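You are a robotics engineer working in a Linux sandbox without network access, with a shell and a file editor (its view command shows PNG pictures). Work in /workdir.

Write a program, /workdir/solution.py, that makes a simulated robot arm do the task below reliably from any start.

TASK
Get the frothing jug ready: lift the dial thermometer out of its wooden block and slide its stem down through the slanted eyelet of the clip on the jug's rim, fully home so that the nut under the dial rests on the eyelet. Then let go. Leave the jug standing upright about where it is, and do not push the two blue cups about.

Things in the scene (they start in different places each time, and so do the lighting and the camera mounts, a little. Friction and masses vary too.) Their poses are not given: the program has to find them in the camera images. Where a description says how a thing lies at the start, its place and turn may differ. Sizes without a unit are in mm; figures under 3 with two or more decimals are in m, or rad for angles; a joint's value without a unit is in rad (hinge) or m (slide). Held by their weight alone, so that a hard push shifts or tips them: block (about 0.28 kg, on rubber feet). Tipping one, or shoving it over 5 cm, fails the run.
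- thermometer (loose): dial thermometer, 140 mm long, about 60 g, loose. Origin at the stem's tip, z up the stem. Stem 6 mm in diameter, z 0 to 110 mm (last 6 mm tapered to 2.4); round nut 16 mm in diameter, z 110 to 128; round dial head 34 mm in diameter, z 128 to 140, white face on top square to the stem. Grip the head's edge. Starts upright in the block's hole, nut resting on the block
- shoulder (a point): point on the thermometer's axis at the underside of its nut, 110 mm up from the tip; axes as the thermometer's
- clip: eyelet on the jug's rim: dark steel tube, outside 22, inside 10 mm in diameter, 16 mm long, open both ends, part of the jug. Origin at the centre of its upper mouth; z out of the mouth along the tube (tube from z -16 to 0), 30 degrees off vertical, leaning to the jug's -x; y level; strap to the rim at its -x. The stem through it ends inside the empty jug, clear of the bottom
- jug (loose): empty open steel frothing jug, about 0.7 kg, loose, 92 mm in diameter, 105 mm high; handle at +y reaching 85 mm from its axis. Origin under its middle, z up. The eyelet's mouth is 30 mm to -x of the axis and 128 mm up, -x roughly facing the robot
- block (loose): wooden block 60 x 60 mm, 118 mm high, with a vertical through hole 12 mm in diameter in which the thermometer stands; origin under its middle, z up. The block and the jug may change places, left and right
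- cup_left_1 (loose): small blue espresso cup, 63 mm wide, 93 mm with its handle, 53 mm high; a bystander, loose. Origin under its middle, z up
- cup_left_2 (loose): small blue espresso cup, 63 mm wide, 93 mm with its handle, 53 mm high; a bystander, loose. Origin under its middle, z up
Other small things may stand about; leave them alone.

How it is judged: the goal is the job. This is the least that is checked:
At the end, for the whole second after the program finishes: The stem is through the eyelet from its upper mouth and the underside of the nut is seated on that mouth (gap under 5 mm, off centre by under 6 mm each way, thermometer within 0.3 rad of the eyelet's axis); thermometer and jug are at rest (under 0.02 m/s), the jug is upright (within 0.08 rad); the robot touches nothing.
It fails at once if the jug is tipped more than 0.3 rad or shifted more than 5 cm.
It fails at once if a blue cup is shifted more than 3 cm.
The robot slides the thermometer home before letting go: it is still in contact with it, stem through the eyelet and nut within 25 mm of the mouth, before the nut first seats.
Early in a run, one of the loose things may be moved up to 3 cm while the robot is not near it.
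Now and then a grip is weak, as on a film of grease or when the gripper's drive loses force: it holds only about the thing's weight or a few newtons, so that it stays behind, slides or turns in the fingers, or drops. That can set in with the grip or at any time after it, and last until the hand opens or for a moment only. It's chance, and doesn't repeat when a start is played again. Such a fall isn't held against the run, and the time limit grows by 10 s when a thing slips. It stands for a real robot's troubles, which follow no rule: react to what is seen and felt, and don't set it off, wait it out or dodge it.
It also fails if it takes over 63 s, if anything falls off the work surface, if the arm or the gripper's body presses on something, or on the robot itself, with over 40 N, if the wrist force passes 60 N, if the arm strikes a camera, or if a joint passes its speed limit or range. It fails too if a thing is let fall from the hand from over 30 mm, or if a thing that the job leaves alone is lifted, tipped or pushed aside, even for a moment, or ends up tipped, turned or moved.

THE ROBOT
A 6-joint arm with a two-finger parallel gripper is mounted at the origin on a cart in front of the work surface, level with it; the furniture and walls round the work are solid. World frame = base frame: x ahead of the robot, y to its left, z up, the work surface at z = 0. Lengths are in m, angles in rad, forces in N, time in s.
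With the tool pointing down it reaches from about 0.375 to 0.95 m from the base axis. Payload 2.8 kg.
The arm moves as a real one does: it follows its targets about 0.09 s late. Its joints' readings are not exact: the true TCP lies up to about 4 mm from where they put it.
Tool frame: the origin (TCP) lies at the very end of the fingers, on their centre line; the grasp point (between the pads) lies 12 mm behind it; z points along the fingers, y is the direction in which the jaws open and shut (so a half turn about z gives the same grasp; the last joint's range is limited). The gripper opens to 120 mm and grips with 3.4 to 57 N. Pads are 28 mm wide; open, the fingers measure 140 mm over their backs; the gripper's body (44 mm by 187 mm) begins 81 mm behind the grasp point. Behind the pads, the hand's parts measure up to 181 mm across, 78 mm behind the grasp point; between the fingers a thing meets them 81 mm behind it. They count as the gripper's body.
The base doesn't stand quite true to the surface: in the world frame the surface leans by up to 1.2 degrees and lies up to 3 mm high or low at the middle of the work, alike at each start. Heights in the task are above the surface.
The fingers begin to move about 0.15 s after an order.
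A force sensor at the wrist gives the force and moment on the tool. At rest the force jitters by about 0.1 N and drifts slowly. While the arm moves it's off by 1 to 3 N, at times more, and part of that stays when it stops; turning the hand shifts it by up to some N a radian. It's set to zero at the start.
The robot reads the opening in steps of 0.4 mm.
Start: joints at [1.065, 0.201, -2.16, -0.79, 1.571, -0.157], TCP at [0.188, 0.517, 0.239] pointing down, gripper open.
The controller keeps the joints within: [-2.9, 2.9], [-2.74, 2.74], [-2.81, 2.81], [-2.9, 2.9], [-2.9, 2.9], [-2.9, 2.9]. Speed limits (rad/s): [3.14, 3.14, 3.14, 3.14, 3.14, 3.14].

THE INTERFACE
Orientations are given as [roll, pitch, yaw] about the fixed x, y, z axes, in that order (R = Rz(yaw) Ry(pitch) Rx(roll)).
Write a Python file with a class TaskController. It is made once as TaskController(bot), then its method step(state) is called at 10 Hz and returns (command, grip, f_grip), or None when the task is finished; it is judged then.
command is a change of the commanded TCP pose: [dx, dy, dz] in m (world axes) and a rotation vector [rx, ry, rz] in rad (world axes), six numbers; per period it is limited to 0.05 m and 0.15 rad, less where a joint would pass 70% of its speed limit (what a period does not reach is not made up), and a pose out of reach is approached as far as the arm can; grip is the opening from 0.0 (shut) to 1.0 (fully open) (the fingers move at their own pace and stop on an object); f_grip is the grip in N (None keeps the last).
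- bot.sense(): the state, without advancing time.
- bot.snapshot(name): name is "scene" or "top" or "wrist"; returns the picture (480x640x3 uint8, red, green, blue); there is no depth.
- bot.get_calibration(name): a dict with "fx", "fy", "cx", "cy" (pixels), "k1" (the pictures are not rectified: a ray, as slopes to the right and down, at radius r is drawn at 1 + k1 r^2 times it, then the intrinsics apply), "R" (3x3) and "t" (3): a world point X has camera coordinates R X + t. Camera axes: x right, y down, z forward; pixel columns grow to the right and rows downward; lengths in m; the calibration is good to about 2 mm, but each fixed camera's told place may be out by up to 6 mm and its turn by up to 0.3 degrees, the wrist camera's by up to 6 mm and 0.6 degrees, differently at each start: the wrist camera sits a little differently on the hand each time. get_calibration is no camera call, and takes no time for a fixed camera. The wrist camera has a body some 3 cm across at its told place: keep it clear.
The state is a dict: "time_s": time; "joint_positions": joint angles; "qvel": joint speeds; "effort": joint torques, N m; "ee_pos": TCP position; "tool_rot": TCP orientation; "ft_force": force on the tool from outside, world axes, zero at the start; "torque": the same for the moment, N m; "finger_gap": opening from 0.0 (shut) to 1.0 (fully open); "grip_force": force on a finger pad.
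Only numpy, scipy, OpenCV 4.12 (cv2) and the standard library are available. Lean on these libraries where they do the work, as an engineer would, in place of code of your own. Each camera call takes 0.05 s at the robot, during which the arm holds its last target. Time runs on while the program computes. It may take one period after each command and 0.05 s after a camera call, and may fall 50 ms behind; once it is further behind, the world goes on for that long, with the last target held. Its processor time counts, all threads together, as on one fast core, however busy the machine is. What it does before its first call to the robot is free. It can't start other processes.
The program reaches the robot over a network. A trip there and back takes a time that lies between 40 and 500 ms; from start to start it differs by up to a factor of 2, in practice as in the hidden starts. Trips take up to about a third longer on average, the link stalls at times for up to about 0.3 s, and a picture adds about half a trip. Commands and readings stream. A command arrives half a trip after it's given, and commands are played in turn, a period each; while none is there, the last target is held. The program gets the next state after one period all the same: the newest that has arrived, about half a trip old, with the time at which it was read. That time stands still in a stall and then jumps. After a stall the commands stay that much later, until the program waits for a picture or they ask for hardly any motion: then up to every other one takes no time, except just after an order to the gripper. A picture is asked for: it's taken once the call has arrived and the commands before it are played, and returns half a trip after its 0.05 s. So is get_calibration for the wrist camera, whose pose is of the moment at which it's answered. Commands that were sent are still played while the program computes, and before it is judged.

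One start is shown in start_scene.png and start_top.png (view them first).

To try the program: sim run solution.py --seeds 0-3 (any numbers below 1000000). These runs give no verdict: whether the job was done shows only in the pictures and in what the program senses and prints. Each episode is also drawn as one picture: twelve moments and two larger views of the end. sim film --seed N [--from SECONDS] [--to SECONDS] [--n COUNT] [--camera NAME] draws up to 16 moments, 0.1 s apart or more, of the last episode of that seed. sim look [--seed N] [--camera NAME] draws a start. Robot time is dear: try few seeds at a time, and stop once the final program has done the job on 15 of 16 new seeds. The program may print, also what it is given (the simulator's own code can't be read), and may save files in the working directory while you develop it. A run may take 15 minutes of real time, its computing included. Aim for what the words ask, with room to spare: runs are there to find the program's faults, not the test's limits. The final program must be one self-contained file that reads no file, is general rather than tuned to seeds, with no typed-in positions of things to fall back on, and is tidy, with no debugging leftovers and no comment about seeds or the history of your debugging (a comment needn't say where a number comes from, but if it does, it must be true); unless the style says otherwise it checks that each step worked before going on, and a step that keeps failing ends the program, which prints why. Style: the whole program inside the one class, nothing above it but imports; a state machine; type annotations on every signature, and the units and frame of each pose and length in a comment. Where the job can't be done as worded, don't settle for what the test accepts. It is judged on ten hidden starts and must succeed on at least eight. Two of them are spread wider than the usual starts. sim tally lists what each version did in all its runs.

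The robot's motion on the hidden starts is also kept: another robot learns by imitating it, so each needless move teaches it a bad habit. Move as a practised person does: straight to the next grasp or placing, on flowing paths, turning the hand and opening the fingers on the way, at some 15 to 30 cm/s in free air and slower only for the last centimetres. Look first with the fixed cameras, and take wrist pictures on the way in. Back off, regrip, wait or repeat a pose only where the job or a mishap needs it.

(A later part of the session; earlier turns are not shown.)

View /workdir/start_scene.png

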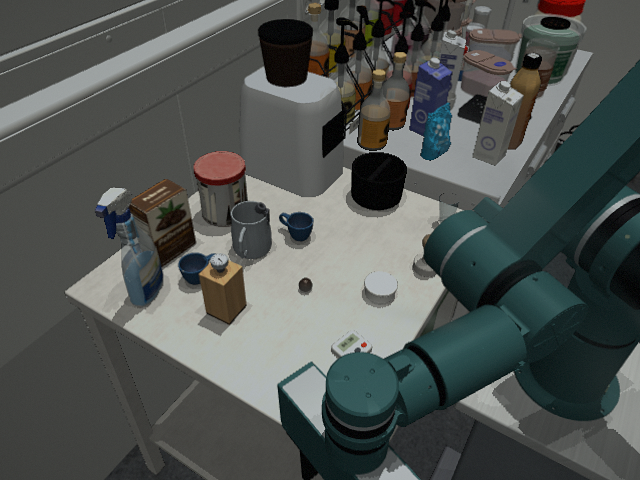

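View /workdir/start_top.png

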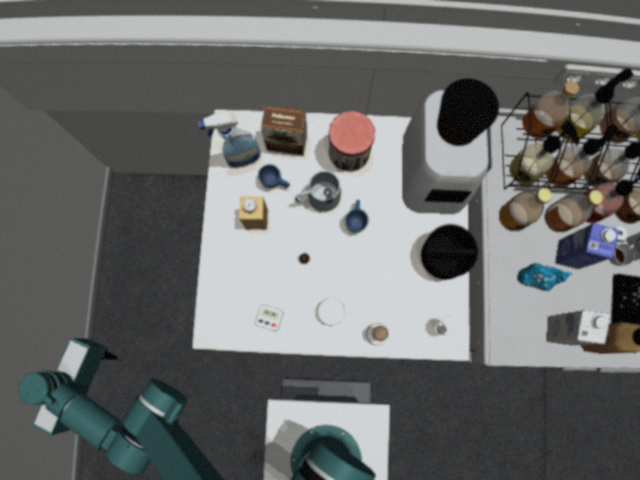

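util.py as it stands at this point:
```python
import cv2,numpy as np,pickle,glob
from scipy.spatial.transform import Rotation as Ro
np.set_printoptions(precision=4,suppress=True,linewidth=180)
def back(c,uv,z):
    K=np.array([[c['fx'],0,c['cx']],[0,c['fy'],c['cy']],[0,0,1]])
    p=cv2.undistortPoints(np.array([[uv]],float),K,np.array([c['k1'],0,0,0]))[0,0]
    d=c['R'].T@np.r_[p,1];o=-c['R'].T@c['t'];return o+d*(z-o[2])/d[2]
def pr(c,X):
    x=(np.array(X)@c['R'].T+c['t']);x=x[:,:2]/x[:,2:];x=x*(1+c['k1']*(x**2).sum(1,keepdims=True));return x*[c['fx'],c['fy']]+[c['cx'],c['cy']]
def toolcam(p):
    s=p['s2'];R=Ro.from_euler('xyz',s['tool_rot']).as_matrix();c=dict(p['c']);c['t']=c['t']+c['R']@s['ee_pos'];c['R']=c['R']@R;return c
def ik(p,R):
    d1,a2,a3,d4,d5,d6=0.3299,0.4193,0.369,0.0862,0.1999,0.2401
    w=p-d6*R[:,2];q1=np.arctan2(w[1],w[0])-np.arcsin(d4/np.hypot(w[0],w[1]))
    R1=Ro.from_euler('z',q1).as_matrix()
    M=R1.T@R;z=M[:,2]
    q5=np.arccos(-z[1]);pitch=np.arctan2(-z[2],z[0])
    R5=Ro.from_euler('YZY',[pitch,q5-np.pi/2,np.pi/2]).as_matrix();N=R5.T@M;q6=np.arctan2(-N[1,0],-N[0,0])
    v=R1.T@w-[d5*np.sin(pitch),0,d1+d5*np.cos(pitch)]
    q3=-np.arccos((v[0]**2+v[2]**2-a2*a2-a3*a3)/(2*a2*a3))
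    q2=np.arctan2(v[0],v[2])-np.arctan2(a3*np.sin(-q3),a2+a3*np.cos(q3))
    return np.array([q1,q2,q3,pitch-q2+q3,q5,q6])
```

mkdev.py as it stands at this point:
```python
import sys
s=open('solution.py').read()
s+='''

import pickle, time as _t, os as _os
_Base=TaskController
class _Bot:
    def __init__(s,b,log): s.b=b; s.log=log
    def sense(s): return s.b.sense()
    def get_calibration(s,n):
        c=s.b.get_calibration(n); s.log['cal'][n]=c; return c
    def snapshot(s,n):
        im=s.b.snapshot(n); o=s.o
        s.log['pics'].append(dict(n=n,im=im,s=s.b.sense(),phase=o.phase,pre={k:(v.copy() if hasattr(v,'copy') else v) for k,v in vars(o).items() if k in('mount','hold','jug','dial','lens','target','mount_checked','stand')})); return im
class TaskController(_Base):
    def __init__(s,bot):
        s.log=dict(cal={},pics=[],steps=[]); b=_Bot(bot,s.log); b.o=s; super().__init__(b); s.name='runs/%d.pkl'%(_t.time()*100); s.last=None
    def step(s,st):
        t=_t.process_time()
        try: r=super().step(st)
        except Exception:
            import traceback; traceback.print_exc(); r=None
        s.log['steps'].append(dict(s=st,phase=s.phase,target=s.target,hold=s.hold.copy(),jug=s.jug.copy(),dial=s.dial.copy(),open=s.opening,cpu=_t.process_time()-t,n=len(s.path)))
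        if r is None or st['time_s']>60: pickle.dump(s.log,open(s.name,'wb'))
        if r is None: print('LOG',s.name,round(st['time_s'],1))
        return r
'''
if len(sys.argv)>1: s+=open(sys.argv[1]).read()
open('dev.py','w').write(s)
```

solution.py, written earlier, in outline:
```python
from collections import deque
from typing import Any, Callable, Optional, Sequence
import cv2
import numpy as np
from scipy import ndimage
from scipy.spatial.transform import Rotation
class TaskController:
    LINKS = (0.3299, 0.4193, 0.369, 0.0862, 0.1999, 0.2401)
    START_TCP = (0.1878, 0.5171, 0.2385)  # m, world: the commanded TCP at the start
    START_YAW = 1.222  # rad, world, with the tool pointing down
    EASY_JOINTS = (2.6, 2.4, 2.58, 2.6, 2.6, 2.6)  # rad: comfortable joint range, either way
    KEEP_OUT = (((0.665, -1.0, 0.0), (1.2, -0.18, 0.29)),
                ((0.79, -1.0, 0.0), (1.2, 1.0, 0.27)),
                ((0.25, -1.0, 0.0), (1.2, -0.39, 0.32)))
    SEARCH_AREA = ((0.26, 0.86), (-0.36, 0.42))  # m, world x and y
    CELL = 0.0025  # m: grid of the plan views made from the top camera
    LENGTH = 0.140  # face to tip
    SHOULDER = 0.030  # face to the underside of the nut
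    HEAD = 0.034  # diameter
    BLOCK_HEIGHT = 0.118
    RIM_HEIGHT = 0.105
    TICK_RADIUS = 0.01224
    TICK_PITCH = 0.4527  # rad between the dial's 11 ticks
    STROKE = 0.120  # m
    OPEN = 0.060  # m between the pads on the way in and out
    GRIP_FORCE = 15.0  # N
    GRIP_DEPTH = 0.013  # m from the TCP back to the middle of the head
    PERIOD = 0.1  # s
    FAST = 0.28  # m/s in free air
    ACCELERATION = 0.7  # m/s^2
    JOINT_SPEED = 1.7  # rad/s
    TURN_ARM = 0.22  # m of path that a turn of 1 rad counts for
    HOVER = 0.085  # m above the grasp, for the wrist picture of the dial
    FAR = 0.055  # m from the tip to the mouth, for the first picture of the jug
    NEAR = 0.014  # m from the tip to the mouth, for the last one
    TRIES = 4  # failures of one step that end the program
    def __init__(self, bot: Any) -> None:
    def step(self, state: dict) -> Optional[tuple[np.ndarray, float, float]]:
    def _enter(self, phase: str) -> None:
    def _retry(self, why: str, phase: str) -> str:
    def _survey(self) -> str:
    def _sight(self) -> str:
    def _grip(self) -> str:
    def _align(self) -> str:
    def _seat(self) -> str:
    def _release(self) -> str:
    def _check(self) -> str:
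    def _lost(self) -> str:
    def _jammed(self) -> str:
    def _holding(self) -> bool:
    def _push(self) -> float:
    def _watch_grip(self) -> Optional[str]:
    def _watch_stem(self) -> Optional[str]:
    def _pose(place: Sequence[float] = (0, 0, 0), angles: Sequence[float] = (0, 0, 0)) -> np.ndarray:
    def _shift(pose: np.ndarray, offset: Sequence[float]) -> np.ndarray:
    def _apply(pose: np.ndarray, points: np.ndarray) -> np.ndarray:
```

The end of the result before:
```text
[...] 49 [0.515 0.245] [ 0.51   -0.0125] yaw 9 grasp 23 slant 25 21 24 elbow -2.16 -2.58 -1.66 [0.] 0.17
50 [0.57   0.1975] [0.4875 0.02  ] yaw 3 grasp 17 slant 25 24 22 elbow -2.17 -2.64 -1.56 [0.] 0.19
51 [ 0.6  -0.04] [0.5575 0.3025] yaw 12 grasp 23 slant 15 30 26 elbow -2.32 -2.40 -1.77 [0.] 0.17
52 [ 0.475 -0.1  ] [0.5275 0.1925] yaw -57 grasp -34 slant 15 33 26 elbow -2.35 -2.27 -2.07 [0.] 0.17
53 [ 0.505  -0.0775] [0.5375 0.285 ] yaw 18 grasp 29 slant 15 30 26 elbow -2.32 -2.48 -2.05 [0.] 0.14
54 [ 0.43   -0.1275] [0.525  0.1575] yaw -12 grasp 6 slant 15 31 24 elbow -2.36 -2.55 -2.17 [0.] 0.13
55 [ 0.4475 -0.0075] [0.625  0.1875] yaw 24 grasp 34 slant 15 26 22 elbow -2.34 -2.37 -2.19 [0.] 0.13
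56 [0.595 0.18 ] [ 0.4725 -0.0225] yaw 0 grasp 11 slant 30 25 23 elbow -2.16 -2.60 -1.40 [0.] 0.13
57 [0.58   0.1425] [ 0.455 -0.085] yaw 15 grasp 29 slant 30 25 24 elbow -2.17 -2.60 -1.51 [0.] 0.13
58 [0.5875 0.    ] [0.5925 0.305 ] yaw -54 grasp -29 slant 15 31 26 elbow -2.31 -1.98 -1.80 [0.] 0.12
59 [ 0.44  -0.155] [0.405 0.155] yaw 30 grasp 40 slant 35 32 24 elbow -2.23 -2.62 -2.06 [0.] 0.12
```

```bash
cd /workdir; cat > view.py <<'E'
from util import *
import sys
from solution import TaskController as T
def load(f): return pickle.load(open(f,'rb'))
def setup(c,p):
    for k,v in p['pre'].items(): setattr(c,k,v.copy() if hasattr(v,'copy') else v)
    c.state=p['s'];return c._view(p['im'],c.lens,c.mount@np.linalg.inv(c._tool()))
def draw(c,v,items,ctr,w=60,z=4):
    u=np.clip(np.array(ctr).astype(int)-w,0,[640-2*w,480-2*w]);im=v['picture'][u[1]:u[1]+2*w,u[0]:u[0]+2*w,::-1]
    im=cv2.resize(cv2.convertScaleAbs(im,alpha=200/np.percentile(im,97)),None,fx=z,fy=z,interpolation=cv2.INTER_CUBIC)
    for pose,parts,col in items:
        if pose is None: continue
        pts=c._outline(v,pose,parts,None,2.5)[0]
        for q in c._project(v,pose,pts): cv2.circle(im,tuple(((q-u+.5)*z).astype(int)),1,col,-1)
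    return im
if __name__=='__main__':
    rows=[];c=T(None)
    for f in sys.argv[1:]:
        G=load(f);row=[];print(f)
        for p in G['pics']:
            if p['n']!='wrist':continue
            v=setup(c,p)
            if p['phase']=='sight':
                m=c.mount.copy()
                if not c.mount_checked: v=c._correct_mount(v)
                d=c._find_dial(v,[c.dial],.05,(.05,.05,.004,.015,.015));print(' mount',(np.linalg.inv(m)@c.mount)[:3,3]*1e3,'%.2f'%c._match(v,c._tool(),c._fingers()),'dial',None if d is None else (d[:3,3]*1e3,(d-c.dial)[:3,3]*1e3))
                row.append(draw(c,v,[(d,[c.face],(0,0,255)),(c._tool(),c._fingers(),(0,255,0))],(290,260),120,2))
            elif p['phase']=='align':
                h=c._find_hold(v)
                if h is not None:c.hold=h
                d=c._tool()@c.hold;j0=c.jug;j=c._find_jug(v,d)
                if j is not None:c.jug=j
                print(' hold',h is not None,c.hold[:3,3]*1e3,c.hold[:2,2],'tip',c._tip()*1e3,'jug',j is not None,c.jug[:3,3]*1e3,Ro.from_matrix(c.jug[:3,:3]).as_euler('xyz',degrees=True).round(1),'dyaw %.0f'%np.degrees(Ro.from_matrix(c.jug[:3,:3]@j0[:3,:3].T).as_rotvec()[2]),'rel',c._apply(np.linalg.inv(c.jug@c.eyelet)@c._tool(),c._tip())*1e3)
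                row.append(draw(c,v,[(d,[c.stem,c.face],(0,0,255)),(c.jug,c.jug_round+c.jug_fittings,(0,255,0))],c._project(v,c.jug@c.eyelet,np.zeros((1,3)))[0]+[-15,-10],80,3))
            else: row.append(draw(c,v,[(c.jug@c.eyelet@c._pose((0,0,.03)),[c.face],(0,0,255)),(c.jug,c.jug_round[:1],(0,255,0))],(290,230),120,2))
        row=(row+[np.zeros((480,480,3),np.uint8)]*4)[:4];rows.append(np.hstack(row))
    cv2.imwrite('d/a.png',np.vstack(rows))
E
cat > trace.py <<'E'
from view import *
c=T(None);G=load(sys.argv[1]);ph=sys.argv[2].split(',') if len(sys.argv)>2 else None
for k,r in enumerate(G['steps']):
    if ph and r['phase'] not in ph: continue
    c.state=s=r['s'];c.hold=r['hold'];c.jug=r['jug'];E=np.linalg.inv(c.jug@c.eyelet);D=E@c._tool()@c.hold
    tip=c._apply(D,np.array([0,0,-.14]));at=tip-D[:3,2]*min(tip[2],0)/D[2,2]
    print('%.2f %-7s'%(s['time_s'],r['phase']),'tcp',(s['ee_pos']*1e3).round(1),'lat',(at[:2]*1e3).round(1),'gap %.1f cmd %.1f'%(c._gap(c._tool())*1e3,c._gap(r['target'])*1e3),'F',(E[:3,:3]@s['ft_force']).round(1),'g %.1f %.1f'%(s['finger_gap']*120,s['grip_force']),'cpu %.2f'%r['cpu'] if r['cpu']>.02 else '')
E
python3 mkdev.py; sim run dev.py --seeds 1-4
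```

```text
seed 1: ran (13.72 s, 0.28 s of it while the program computed)
  peaks (forces smoothed over 0.04 s; joint_speed as a share of its limit): {'wrist_N': 11.16, 'joint_speed': 0.24}
  printed:
    LOG runs/179921593938.pkl 12.2
seed 2: ran (12.7 s, 0.24 s of it while the program computed)
  peaks (forces smoothed over 0.04 s; joint_speed as a share of its limit): {'wrist_N': 11.45, 'joint_speed': 0.25}
  printed:
    LOG runs/179921593903.pkl 11.2
seed 3: ran (13.48 s, 0.44 s of it while the program computed)
  peaks (forces smoothed over 0.04 s; joint_speed as a share of its limit): {'wrist_N': 18.12, 'joint_speed': 0.32}
  printed:
    LOG runs/179921593919.pkl 12.0
seed 4: ran (12.18 s, 0.18 s of it while the program computed)
  peaks (forces smoothed over 0.04 s; joint_speed as a share of its limit): {'wrist_N': 23.13, 'joint_speed': 0.29}
  printed:
    LOG runs/179921593960.pkl 10.7
seed 1 drawn, picture: /workdir/pics/film_6_1.png
seed 2 drawn, picture: /workdir/pics/film_6_2.png
seed 3 drawn, picture: /workdir/pics/film_6_3.png
seed 4 drawn, picture: /workdir/pics/film_6_4.png
4 run
```

```bash
cd /workdir; python3 view.py runs/179921593938.pkl runs/179921593903.pkl runs/179921593919.pkl runs/179921593960.pkl; python3 trace.py runs/179921593938.pkl seat,release,check,end;  python3 trace.py runs/179921593960.pkl
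```

View /workdir/d/a.png

View /workdir/pics/film_6_4.png

```text
runs/179921593938.pkl
 mount [-2.5361 -4.5205 -1.8081] 0.93 dial (array([595.0027, -89.4264, 147.9168]), array([  7.5027, -14.4264,  -0.0832]))
 hold True [ -3.2564  -0.1939 -19.2356] [-0.2566  0.0139] tip [ 32.6715  -2.1348 116.062 ] jug True [619.338  235.3875  95.3243] [-0.7 -0.6 -7. ] dyaw -7 rel [-2.8991 -0.8875 70.4693]
 hold True [ -3.2342  -0.1726 -19.2628] [-0.2598  0.0145] tip [ 33.1408  -2.2003 115.9139] jug True [620.5081 235.5108  98.5542] [-0.7 -0.9 -7. ] dyaw 0 rel [-3.9089  1.6423 12.1985]
 hold True [ -3.1657  -0.1398 -19.3819] [-0.2607  0.0145] tip [ 33.3317  -2.1741 115.7618] jug True [620.4384 236.1568  98.0252] [-0.7 -0.9 -6.9] dyaw 0 rel [-0.0228 -0.897  14.8337]
runs/179921593903.pkl
 mount [-4.1736  0.3449 -0.1626] 0.90 dial (array([490.5992, 260.7707, 143.5945]), array([-1.9008, -4.2293, -4.4055]))
 hold True [ -4.119   -0.0748 -18.6051] [-0.2735 -0.0019] tip [ 34.1739   0.1943 116.0559] jug True [629.2806 -86.3804  97.772 ] [ -0.6  -0.6 -11.7] dyaw 3 rel [ 7.6338  5.9232 61.8323]
 hold True [ -4.2017  -0.1004 -18.4688] [-0.2725 -0.0019] tip [ 33.9512   0.1602 116.232 ] jug True [631.6161 -86.9406 102.283 ] [ -0.6  -0.9 -11.8] dyaw -0 rel [-6.512  -0.338  10.7336]
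 hold True [ -4.1462  -0.0809 -18.5601] [-0.2729 -0.0019] tip [ 34.064    0.1858 116.1244] jug True [629.8246 -86.558   99.8366] [ -0.6  -0.7 -11.9] dyaw -0 rel [ 2.1574 -0.5465 15.193 ]
runs/179921593919.pkl
 mount [ 0.297  -0.3542 -3.6606] 0.93 dial (array([525.9261, -33.0517, 147.3199]), array([ 0.9261, -0.5517, -0.6801]))
 hold True [ -3.9628  -0.0066 -18.2268] [-0.2673  0.0159] tip [ 33.4621  -2.231  116.6599] jug True [543.8203 254.8884  95.3645] [  0.3  -0.9 -28.6] dyaw -2 rel [  1.7431 -12.7913  64.9082]
 hold True [ -4.0889  -0.0425 -18.0055] [-0.268  0.016] tip [ 33.4357  -2.2861 116.8532] jug True [543.1677 253.3626  95.8561] [  0.2  -0.8 -28.6] dyaw -0 rel [ 0.4334  3.996  14.6626]
 hold True [ -4.1055  -0.0507 -18.0024] [-0.2687  0.0156] tip [ 33.5179  -2.2302 116.8298] jug True [543.1242 253.9592  95.2166] [  0.2  -0.7 -28.6] dyaw -0 rel [ 0.3015 -0.1617 15.3517]
runs/179921593960.pkl
 mount [ 0.8461 -0.3802  3.6488] 0.88 dial (array([525.3969, 234.7548, 143.99  ]), array([ 7.8969, -2.7452, -4.01  ]))
 hold True [ -4.9868  -0.1685 -17.9369] [-0.5105  0.0034] tip [ 66.4777  -0.6421 102.4483] jug True [ 471.9408 -121.7293   96.6904] [ -0.1  -0.4 -24.4] dyaw -6 rel [-4.7323 -4.1298 69.0087]
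 hold True [ -5.1129  -0.1999 -17.6993] [-0.5087  0.0038] tip [ 66.109   -0.7287 102.8295] jug True [ 471.8294 -120.9574   98.8345] [ -1.   -0.2 -24.3] dyaw 0 rel [-0.2911 -1.5551 11.8652]
9.38 seat    tcp [517.2 248.2 236.4] lat [-2.3 -2.1] gap 126.7 cmd 121.8 F [-3.9 -0.5  0.2] g 33.3 15.0 cpu 0.20
9.73 seat    tcp [520.1 249.1 235.8] lat [ 0.5 -0.6] gap 124.8 cmd 118.0 F [-2.3  0.2  1. ] g 33.3 15.0 
9.83 seat    tcp [521.  249.5 235. ] lat [ 0.9 -0. ] gap 123.6 cmd 114.2 F [-1.7  0.1  1.3] g 33.3 15.0 
9.93 seat    tcp [522.  249.9 232. ] lat [0.  0.7] gap 120.6 cmd 110.4 F [-2.4  0.8  0.8] g 33.3 15.0 
10.03 seat    tcp [524.  249.4 228.3] lat [-0.3  0.4] gap 116.4 cmd 106.6 F [-2.2 -0.   0.7] g 33.3 15.0 
10.13 seat    tcp [526.1 248.9 224.9] lat [-0.2  0.1] gap 112.4 cmd 101.6 F [-1.8  0.   1. ] g 33.3 15.0 
10.23 seat    tcp [528.2 248.4 221.7] lat [-0.  -0.1] gap 108.5 cmd 93.8 F [-1.6 -0.1  1.7] g 33.3 15.0 
10.33 seat    tcp [530.6 248.1 218.2] lat [ 0.4 -0. ] gap 104.3 cmd 82.8 F [-1.7 -0.3  0.6] g 33.3 15.0 
10.43 seat    tcp [534.  247.7 213.1] lat [0.7 0.1] gap 98.1 cmd 71.4 F [-1.6  0.2  2.1] g 33.3 15.0 
10.53 seat    tcp [538.7 247.  205.2] lat [0.8 0.1] gap 88.9 cmd 60.0 F [-2.3 -0.4  0.6] g 33.3 15.0 
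10.63 seat    tcp [544.1 246.  194.9] lat [ 0.1 -0.2] gap 77.3 cmd 48.5 F [-2.5 -0.2 -0.4] g 33.3 15.0 
10.73 seat    tcp [549.9 245.1 184.9] lat [-0.  -0.3] gap 65.7 cmd 37.1 F [-3.  -0.2  0.8] g 33.3 15.0 
10.83 seat    tcp [555.8 244.2 175. ] lat [-0.  -0.3] gap 54.1 cmd 25.7 F [-3.4  1.5  2.2] g 33.3 15.0 
10.93 seat    tcp [561.6 243.4 165.2] lat [-0.  -0.3] gap 42.6 cmd 14.6 F [-1.6  0.6  1.7] g 33.3 15.0 
11.03 seat    tcp [567.4 242.6 155.3] lat [-0.  -0.3] gap 31.2 cmd 8.0 F [-2.4 -0.7  2.3] g 33.3 15.0 
11.13 seat    tcp [573.1 241.8 145.5] lat [-0.1 -0.3] gap 19.8 cmd 4.2 F [-2.5  0.5  0.9] g 33.3 15.0 
11.23 seat    tcp [577.2 240.8 137. ] lat [-0.9 -0.6] gap 10.4 cmd 1.5 F [-2.5  0.4  0.9] g 33.3 15.0 
11.33 release tcp [580.2 240.6 133.1] lat [-0.4 -0.4] gap 5.5 cmd 1.5 F [-4.6 -1.  11. ] g 33.3 15.0 
11.43 release tcp [583.2 241.3 133. ] lat [2.2 0.7] gap 4.0 cmd 1.5 F [-2.3 -1.1 10.7] g 33.3 15.0 
11.53 release tcp [584.7 241.4 133. ] lat [3.5 1. ] gap 3.2 cmd 1.5 F [-0.9 -1.1 12.2] g 33.3 15.0 
11.63 check   tcp [583.4 240.7 130.5] lat [1.2 0.1] gap 1.7 cmd 4.9 F [-3.8 -0.8  0.4] g 45.2 0.0 
11.73 check   tcp [584.  241.1 131.3] lat [2.1 0.6] gap 2.1 cmd 14.9 F [-1.7 -0.2  1.7] g 57.9 0.0 
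11.83 check   tcp [583.7 241.1 130.9] lat [1.6 0.5] gap 1.8 cmd 31.5 F [-2.   0.1  1.9] g 59.9 0.0 
11.93 check   tcp [581.4 240.1 134.7] lat [ 1.6 -0.8] gap 6.2 cmd 48.1 F [-1.1 -0.4  1.1] g 59.9 0.0 
12.03 check   tcp [575.1 239.3 146.2] lat [ 2.2 -2.6] gap 19.2 cmd 58.1 F [-0.8 -0.5  0.4] g 59.9 0.0 
12.13 check   tcp [567.4 241.  161.6] lat [ 3.5 -1.9] gap 36.5 cmd 61.5 F [-2.1  0.5  0.6] g 59.9 0.0 
12.23 end     tcp [560.9 242.7 174.8] lat [ 4.7 -0.9] gap 51.2 cmd 61.5 F [-1.9  1.4  2.6] g 59.9 0.0 
0.00 sight   tcp [185.6 512.4 231.8] lat [-368.5  576.4] gap 289.3 cmd 293.2 F [0. 0. 0.] g 119.8 0.0 cpu 0.14
0.31 sight   tcp [185.7 512.6 232. ] lat [-368.3  576.7] gap 289.5 cmd 289.2 F [ 0.6 -0.2  0. ] g 119.8 0.0 
0.41 sight   tcp [185.9 512.8 232.3] lat [-368.  577.] gap 289.7 cmd 282.2 F [-0.2  0.9  1.7] g 119.8 0.0 
0.51 sight   tcp [189.7 510.  231.8] lat [-363.9  575. ] gap 287.0 cmd 272.4 F [-0.   0.7  0. ] g 110.3 0.0 
0.61 sight   tcp [197.8 503.9 232.8] lat [-354.5  570.9] gap 283.1 cmd 260.9 F [ 0.8 -0.4  0.4] g 84.5 0.0 
0.71 sight   tcp [210.9 494.8 234.2] lat [-339.5  564.8] gap 276.6 cmd 249.3 F [-0.8  0.6  0.9] g 63.9 0.0 
0.82 sight   tcp [227.8 480.1 233. ] lat [-321.3  553.2] gap 265.2 cmd 237.7 F [1.9 0.8 1.8] g 60.3 0.0 
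0.91 sight   tcp [243.5 466.7 232.1] lat [-304.5  542.5] gap 254.8 cmd 226.1 F [0.3 2.9 0. ] g 59.9 0.0 
1.01 sight   tcp [260.7 451.9 230.9] lat [-286.3  530.6] gap 243.3 cmd 214.5 F [-0.6  0.9 -0.3] g 59.9 0.0 
1.11 sight   tcp [277.7 437.1 229.8] lat [-268.4  518.5] gap 231.8 cmd 202.9 F [1.4 2.2 1.1] g 59.9 0.0 
1.21 sight   tcp [294.9 422.5 230.2] lat [-249.7  506.8] gap 221.6 cmd 191.2 F [-0.2 -0.   0.4] g 59.9 0.0 
1.31 sight   tcp [312.5 408.3 231.5] lat [-230.2  495.7] gap 212.0 cmd 179.5 F [-0.3  2.4  0.7] g 59.9 0.0 
1.41 sight   tcp [329.5 393.5 230.5] lat [-212.8  483.2] gap 200.6 cmd 167.8 F [ 1.   1.1 -1.2] g 59.9 0.0 
1.51 sight   tcp [346.5 378.6 229.2] lat [-195.7  470.7] gap 188.9 cmd 156.1 F [-0.6  0.7 -1.7] g 59.9 0.0 
1.61 sight   tcp [363.6 363.9 228. ] lat [-178.7  458.2] gap 177.2 cmd 144.4 F [ 0.3 -0.6  1.3] g 59.9 0.0 
1.71 sight   tcp [380.6 349.1 226.8] lat [-161.9  445.7] gap 165.5 cmd 132.6 F [-0.4  0.8  0.7] g 59.9 0.0 
1.81 sight   tcp [397.7 334.4 225.5] lat [-145.4  433.2] gap 153.7 cmd 120.8 F [ 1.6  2.7 -0.1] g 59.9 0.0 
1.91 sight   tcp [414.8 319.6 224.3] lat [-128.9  420.6] gap 141.9 cmd 109.1 F [ 1.5  1.8 -0.2] g 59.9 0.0 
2.01 sight   tcp [431.8 304.8 223. ] lat [-112.7  408.1] gap 130.1 cmd 97.3 F [1.  0.7 2.6] g 59.9 0.0 
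2.11 sight   tcp [448.9 290.1 221.7] lat [-96.6 395.7] gap 118.3 cmd 87.2 F [0.5 1.5 2.2] g 59.9 0.0 
2.21 sight   tcp [466.  275.3 220.5] lat [-80.6 383.3] gap 106.5 cmd 80.0 F [0.  1.9 2.8] g 59.9 0.0 
2.31 sight   tcp [482.3 261.1 219.2] lat [-65.5 371.5] gap 95.1 cmd 75.9 F [-0.1  3.2  0.4] g 59.9 0.0 
2.41 sight   tcp [495.5 249.4 218. ] lat [-49.7 361.7] gap 85.8 cmd 74.2 F [ 0.2  1.2 -0.3] g 59.9 0.0 
2.51 grip    tcp [504.4 241.7 217.1] lat [-38.3 355.4] gap 79.4 cmd 71.2 F [1.  0.3 0.5] g 59.9 0.0 cpu 0.07
2.77 grip    tcp [510.6 237.4 216. ] lat [-31.2 352.1] gap 74.6 cmd 62.2 F [0.2 2.2 1. ] g 59.9 0.0 
2.88 grip    tcp [510.7 237.4 215.2] lat [-31.1 352. ] gap 73.9 cmd 47.3 F [0.7 1.8 0.9] g 59.9 0.0 
2.98 grip    tcp [511.9 237.6 210.6] lat [-30.  352.6] gap 69.4 cmd 29.6 F [-0.5  3.6  1. ] g 59.9 0.0 
3.08 grip    tcp [518.  237.5 199.7] lat [-22.5 354.7] gap 57.1 cmd 13.6 F [1.1 2.5 0.9] g 59.9 0.0 
3.17 grip    tcp [518.6 236.3 182.5] lat [-21.9 353.5] gap 41.7 cmd 2.5 F [1.6 1.9 1.8] g 59.9 0.0 
3.27 grip    tcp [520.1 235.7 163.5] lat [-20.1 353.4] gap 24.4 cmd -4.3 F [ 2.3  2.3 -0.1] g 59.9 0.0 
3.38 grip    tcp [519.5 235.4 146.5] lat [-20.7 352.8] gap 9.8 cmd -7.0 F [1.3 3.3 0.3] g 59.9 0.0 
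3.48 grip    tcp [519.5 235.4 135.2] lat [-20.7 352.8] gap 0.1 cmd -7.0 F [ 0.5  1.7 -0.3] g 59.9 0.0 
3.58 grip    tcp [519.4 235.1 129. ] lat [-20.7 352.5] gap -5.2 cmd -7.0 F [1.  2.  0.7] g 59.9 0.0 
3.67 grip    tcp [519.4 235.  127.2] lat [-20.6 352.4] gap -6.9 cmd -7.0 F [0.3 2.  0.5] g 59.9 0.0 
3.77 grip    tcp [519.9 235.  127.4] lat [-20.1 352.6] gap -6.9 cmd -7.0 F [0.9 2.2 1.2] g 59.9 0.0 
3.88 grip    tcp [519.4 234.8 127. ] lat [-20.6 352.2] gap -7.0 cmd -7.0 F [0.2 2.3 0.8] g 50.4 0.0 
3.97 align   tcp [519.3 235.  127. ] lat [-20.7 352.4] gap -6.9 cmd -3.8 F [0.7 2.  1.4] g 33.3 15.0 
3.97 align   tcp [519.3 235.  127. ] lat [-20.7 352.4] gap -6.9 cmd 4.9 F [0.7 2.  1.4] g 33.3 15.0 
4.17 align   tcp [519.3 234.7 127. ] lat [-20.6 352.1] gap -7.0 cmd 19.6 F [0.7 1.9 1.1] g 33.3 15.0 
4.28 align   tcp [519.3 234.7 127. ] lat [-20.6 352.2] gap -7.0 cmd 36.8 F [0.8 2.1 1. ] g 33.3 15.0 
4.38 align   tcp [519.3 234.7 127. ] lat [-20.6 352.1] gap -7.0 cmd 53.9 F [0.9 2.6 0.8] g 33.3 15.0 
4.47 align   tcp [514.8 233.4 131. ] lat [-25.3 349.5] gap -1.7 cmd 71.1 F [-1.5  2.3 -2.2] g 33.3 15.0 
4.58 align   tcp [515.2 233.6 146.7] lat [-25.1 349.7] gap 11.7 cmd 88.2 F [-0.5  4.4 -1.5] g 33.3 15.0 
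4.67 align   tcp [516.3 233.9 166.6] lat [-24.  350.3] gap 28.5 cmd 105.5 F [ 1.1  2.8 -0.5] g 33.3 15.0 
4.78 align   tcp [516.5 233.9 186.4] lat [-23.8 350.3] gap 45.6 cmd 120.4 F [1.6 1.5 0.5] g 33.3 15.0 
4.88 align   tcp [516.6 233.9 206.2] lat [-23.8 350.2] gap 62.7 cmd 129.5 F [1.6 3.9 1.5] g 33.3 15.0 
4.97 align   tcp [516.7 234.  225.9] lat [-23.9 350.3] gap 79.7 cmd 133.7 F [-0.4  1.8  0.2] g 33.3 15.0 
5.08 align   tcp [516.7 233.9 245.7] lat [-20.4 350.3] gap 96.8 cmd 137.3 F [-0.8  4.7  0.6] g 33.3 15.0 
5.17 align   tcp [515.2 229.7 263.4] lat [-10.7 346.1] gap 112.4 cmd 140.8 F [0.1 3.  0.1] g 33.3 15.0 
5.28 align   tcp [512.3 220.  278.5] lat [ -0.4 336.6] gap 125.6 cmd 144.2 F [2.1 2.9 1.9] g 33.3 15.0 
5.38 align   tcp [500.6 202.3 281.7] lat [ -1.1 316. ] gap 131.5 cmd 147.3 F [-1.3  2.1  1.6] g 33.3 15.0 
5.47 align   tcp [487.5 180.1 282.6] lat [ -1.7 291.2] gap 135.5 cmd 150.2 F [-0.3  1.1 -1.6] g 33.3 15.0 
5.58 align   tcp [474.2 157.  283.5] lat [ -1.5 265.5] gap 139.5 cmd 152.9 F [ 1.2  3.  -0. ] g 33.3 15.0 
5.67 align   tcp [461.1 133.9 284.1] lat [ -1.4 239.7] gap 143.2 cmd 155.5 F [1.9 1.5 0.7] g 33.3 15.0 
5.78 align   tcp [448.  110.9 284.4] lat [ -1.2 213.9] gap 146.6 cmd 157.8 F [1.1 0.4 2.1] g 33.3 15.0 
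5.88 align   tcp [435.   88.1 284.5] lat [ -1.1 188.2] gap 149.7 cmd 159.9 F [-0.6  0.3 -0.3] g 33.3 15.0 
5.97 align   tcp [422.1  65.3 284.4] lat [ -1.  162.5] gap 152.7 cmd 161.8 F [ 1.4  0.8 -1.5] g 33.3 15.0 
6.08 align   tcp [409.3  42.7 284.1] lat [ -0.8 136.8] gap 155.4 cmd 163.3 F [-0.1  2.8  0.5] g 33.3 15.0 
6.17 align   tcp [396.7  20.1 283.6] lat [ -0.7 111.1] gap 157.9 cmd 164.3 F [-0.7  2.8 -1.5] g 33.3 15.0 
6.28 align   tcp [384.1  -2.4 282.9] lat [-0.6 85.4] gap 160.1 cmd 164.7 F [-1.5  1.1 -0.1] g 33.3 15.0 
6.38 align   tcp [371.8 -24.7 282. ] lat [-0.5 59.7] gap 162.1 cmd 165.0 F [-0.5  1.9 -0.6] g 33.3 15.0 
6.47 align   tcp [360.3 -45.4 281. ] lat [-0.7 35.6] gap 163.8 cmd 165.0 F [-0.7 -0.8 -1.1] g 33.3 15.0 
6.58 align   tcp [351.4 -61.4 280.2] lat [-7.4 12.8] gap 179.4 cmd 176.2 F [-1.3  1.4 -0.4] g 33.3 15.0 cpu 0.21
7.09 align   tcp [344.4 -76.8 279.4] lat [-4.  -3.9] gap 178.9 cmd 169.7 F [-0.4  1.9 -0.1] g 33.3 15.0 
7.19 align   tcp [345.2 -77.2 280. ] lat [-2.4 -3.9] gap 178.9 cmd 158.9 F [-0.3  1.7  0.4] g 33.3 15.0 
7.29 align   tcp [348.  -78.5 277.6] lat [-0.6 -5.1] gap 175.3 cmd 145.5 F [0.9 1.7 0.7] g 33.3 15.0 
7.39 align   tcp [353.5 -78.2 270.5] lat [-0.2 -4.4] gap 166.7 cmd 134.4 F [-0.   1.4  0.2] g 33.3 15.0 
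7.49 align   tcp [361.7 -77.8 261.1] lat [ 1.1 -2.9] gap 154.9 cmd 126.7 F [-0.1  1.5  1.6] g 33.3 15.0 
7.59 align   tcp [369.4 -77.9 250.4] lat [ 1.3 -1.5] gap 142.1 cmd 124.0 F [-0.3  1.4  1.3] g 33.3 15.0 
7.69 align   tcp [374.4 -79.1 241.5] lat [ 0.8 -1.1] gap 131.8 cmd 124.0 F [0.3 2.9 0.5] g 33.3 15.0 
7.79 seat    tcp [376.9 -80.  236. ] lat [-1.3 -2.1] gap 123.4 cmd 119.6 F [ 0.3  2.4 -0.8] g 33.3 15.0 cpu 0.29
8.17 seat    tcp [378.4 -79.6 235. ] lat [-0.3 -1.1] gap 121.9 cmd 116.2 F [-0.3  2.  -0. ] g 33.3 15.0 
8.27 seat    tcp [379.  -79.3 234.2] lat [-0.4 -1. ] gap 121.1 cmd 112.3 F [0.1 2.5 0.7] g 33.3 15.0 
8.37 seat    tcp [379.6 -78.3 230.7] lat [-2.5 -0.4] gap 118.0 cmd 108.3 F [-1.   2.5  0.5] g 33.3 15.0 
8.47 seat    tcp [381.3 -78.1 227. ] lat [-3.5  0.1] gap 114.0 cmd 103.9 F [-1.8  2.5  6.7] g 33.3 15.0 
8.57 seat    tcp [383.4 -79.1 223.8] lat [-3.1 -0. ] gap 110.1 cmd 97.1 F [-1.3  1.7 -0. ] g 33.3 15.0 
8.67 seat    tcp [386.1 -80.3 221. ] lat [-1.7  0. ] gap 106.2 cmd 86.6 F [0.5 2.5 0.2] g 33.3 15.0 
8.77 seat    tcp [389.3 -81.6 217.1] lat [-0.5  0.2] gap 101.1 cmd 74.8 F [-0.1  2.9 -0. ] g 33.3 15.0 
8.87 seat    tcp [393.8 -83.6 210.8] lat [0.8 0.4] gap 93.2 cmd 62.9 F [-0.2  2.1  0.5] g 33.3 15.0 
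8.97 seat    tcp [398.8 -85.8 201.3] lat [0.7 0.5] gap 82.3 cmd 51.1 F [ 1.2  3.7 -0.7] g 33.3 15.0 
9.07 seat    tcp [403.4 -87.9 190.4] lat [-0.5  0.7] gap 70.3 cmd 39.3 F [-0.1  2.5  0.9] g 33.3 15.0 
9.17 seat    tcp [408.6 -90.2 179.9] lat [-1.   0.9] gap 58.3 cmd 27.4 F [0.5 1.4 1.9] g 33.3 15.0 
9.27 seat    tcp [414.2 -92.8 169.7] lat [-0.7  1.1] gap 46.5 cmd 15.7 F [ 1.3  1.7 -0.6] g 33.3 15.0 
9.37 seat    tcp [419.8 -95.3 159.5] lat [-0.6  1.2] gap 34.6 cmd 8.4 F [0.9 2.  0.5] g 33.3 15.0 
9.47 seat    tcp [425.2 -97.9 149.3] lat [-0.5  1.2] gap 22.7 cmd 4.3 F [0.8 2.1 0.3] g 33.3 15.0 
9.57 seat    tcp [ 429.6 -100.   140.3] lat [-0.8  1.2] gap 12.5 cmd 1.5 F [0.9 0.4 1. ] g 33.3 15.0 
9.67 seat    tcp [ 432.4 -101.3  134.8] lat [-1.   1.4] gap 6.1 cmd 0.9 F [1.3 1.  0.6] g 33.3 15.0 
9.77 release tcp [ 435.7 -102.1  133.7] lat [1.6 2. ] gap 3.6 cmd 0.9 F [ 2.6  1.9 18.3] g 33.3 15.0 
9.87 release tcp [ 438.1 -103.2  133.6] lat [3.9 2. ] gap 2.2 cmd 0.9 F [ 4.1  1.4 22.7] g 33.3 15.0 
9.97 release tcp [ 438.7 -103.4  133.6] lat [4.4 2. ] gap 1.9 cmd 0.9 F [ 4.1  1.6 23.1] g 33.3 15.0 
10.07 check   tcp [ 436.1 -102.6  130.8] lat [0.6 1.8] gap 0.8 cmd 4.3 F [-2.9  0.7 -1.3] g 43.2 0.0 
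10.17 check   tcp [ 437.2 -103.5  131.7] lat [2.3 1.4] gap 0.8 cmd 14.3 F [1.1 1.4 1.2] g 57.9 0.0 
10.27 check   tcp [ 436.7 -103.9  131.4] lat [1.7 0.8] gap 0.7 cmd 30.9 F [0.7 2.4 0.3] g 59.9 0.0 
10.37 check   tcp [ 433.7 -103.1  135.3] lat [1.1 0.2] gap 5.6 cmd 47.5 F [-1.   2.3 -1.3] g 59.9 0.0 
10.47 check   tcp [ 428.  -100.6  147.8] lat [ 2. -0.] gap 19.6 cmd 57.5 F [-1.1  1.5 -0.8] g 59.9 0.0 
10.57 check   tcp [421.7 -97.8 161.7] lat [ 3.1 -0.3] gap 35.1 cmd 60.9 F [ 0.4  1.8 -0.3] g 59.9 0.0 
10.67 end     tcp [416.  -95.2 175.2] lat [ 4.9 -0.5] gap 49.9 cmd 60.9 F [0.4 1.6 1.6] g 59.9 0.0
```

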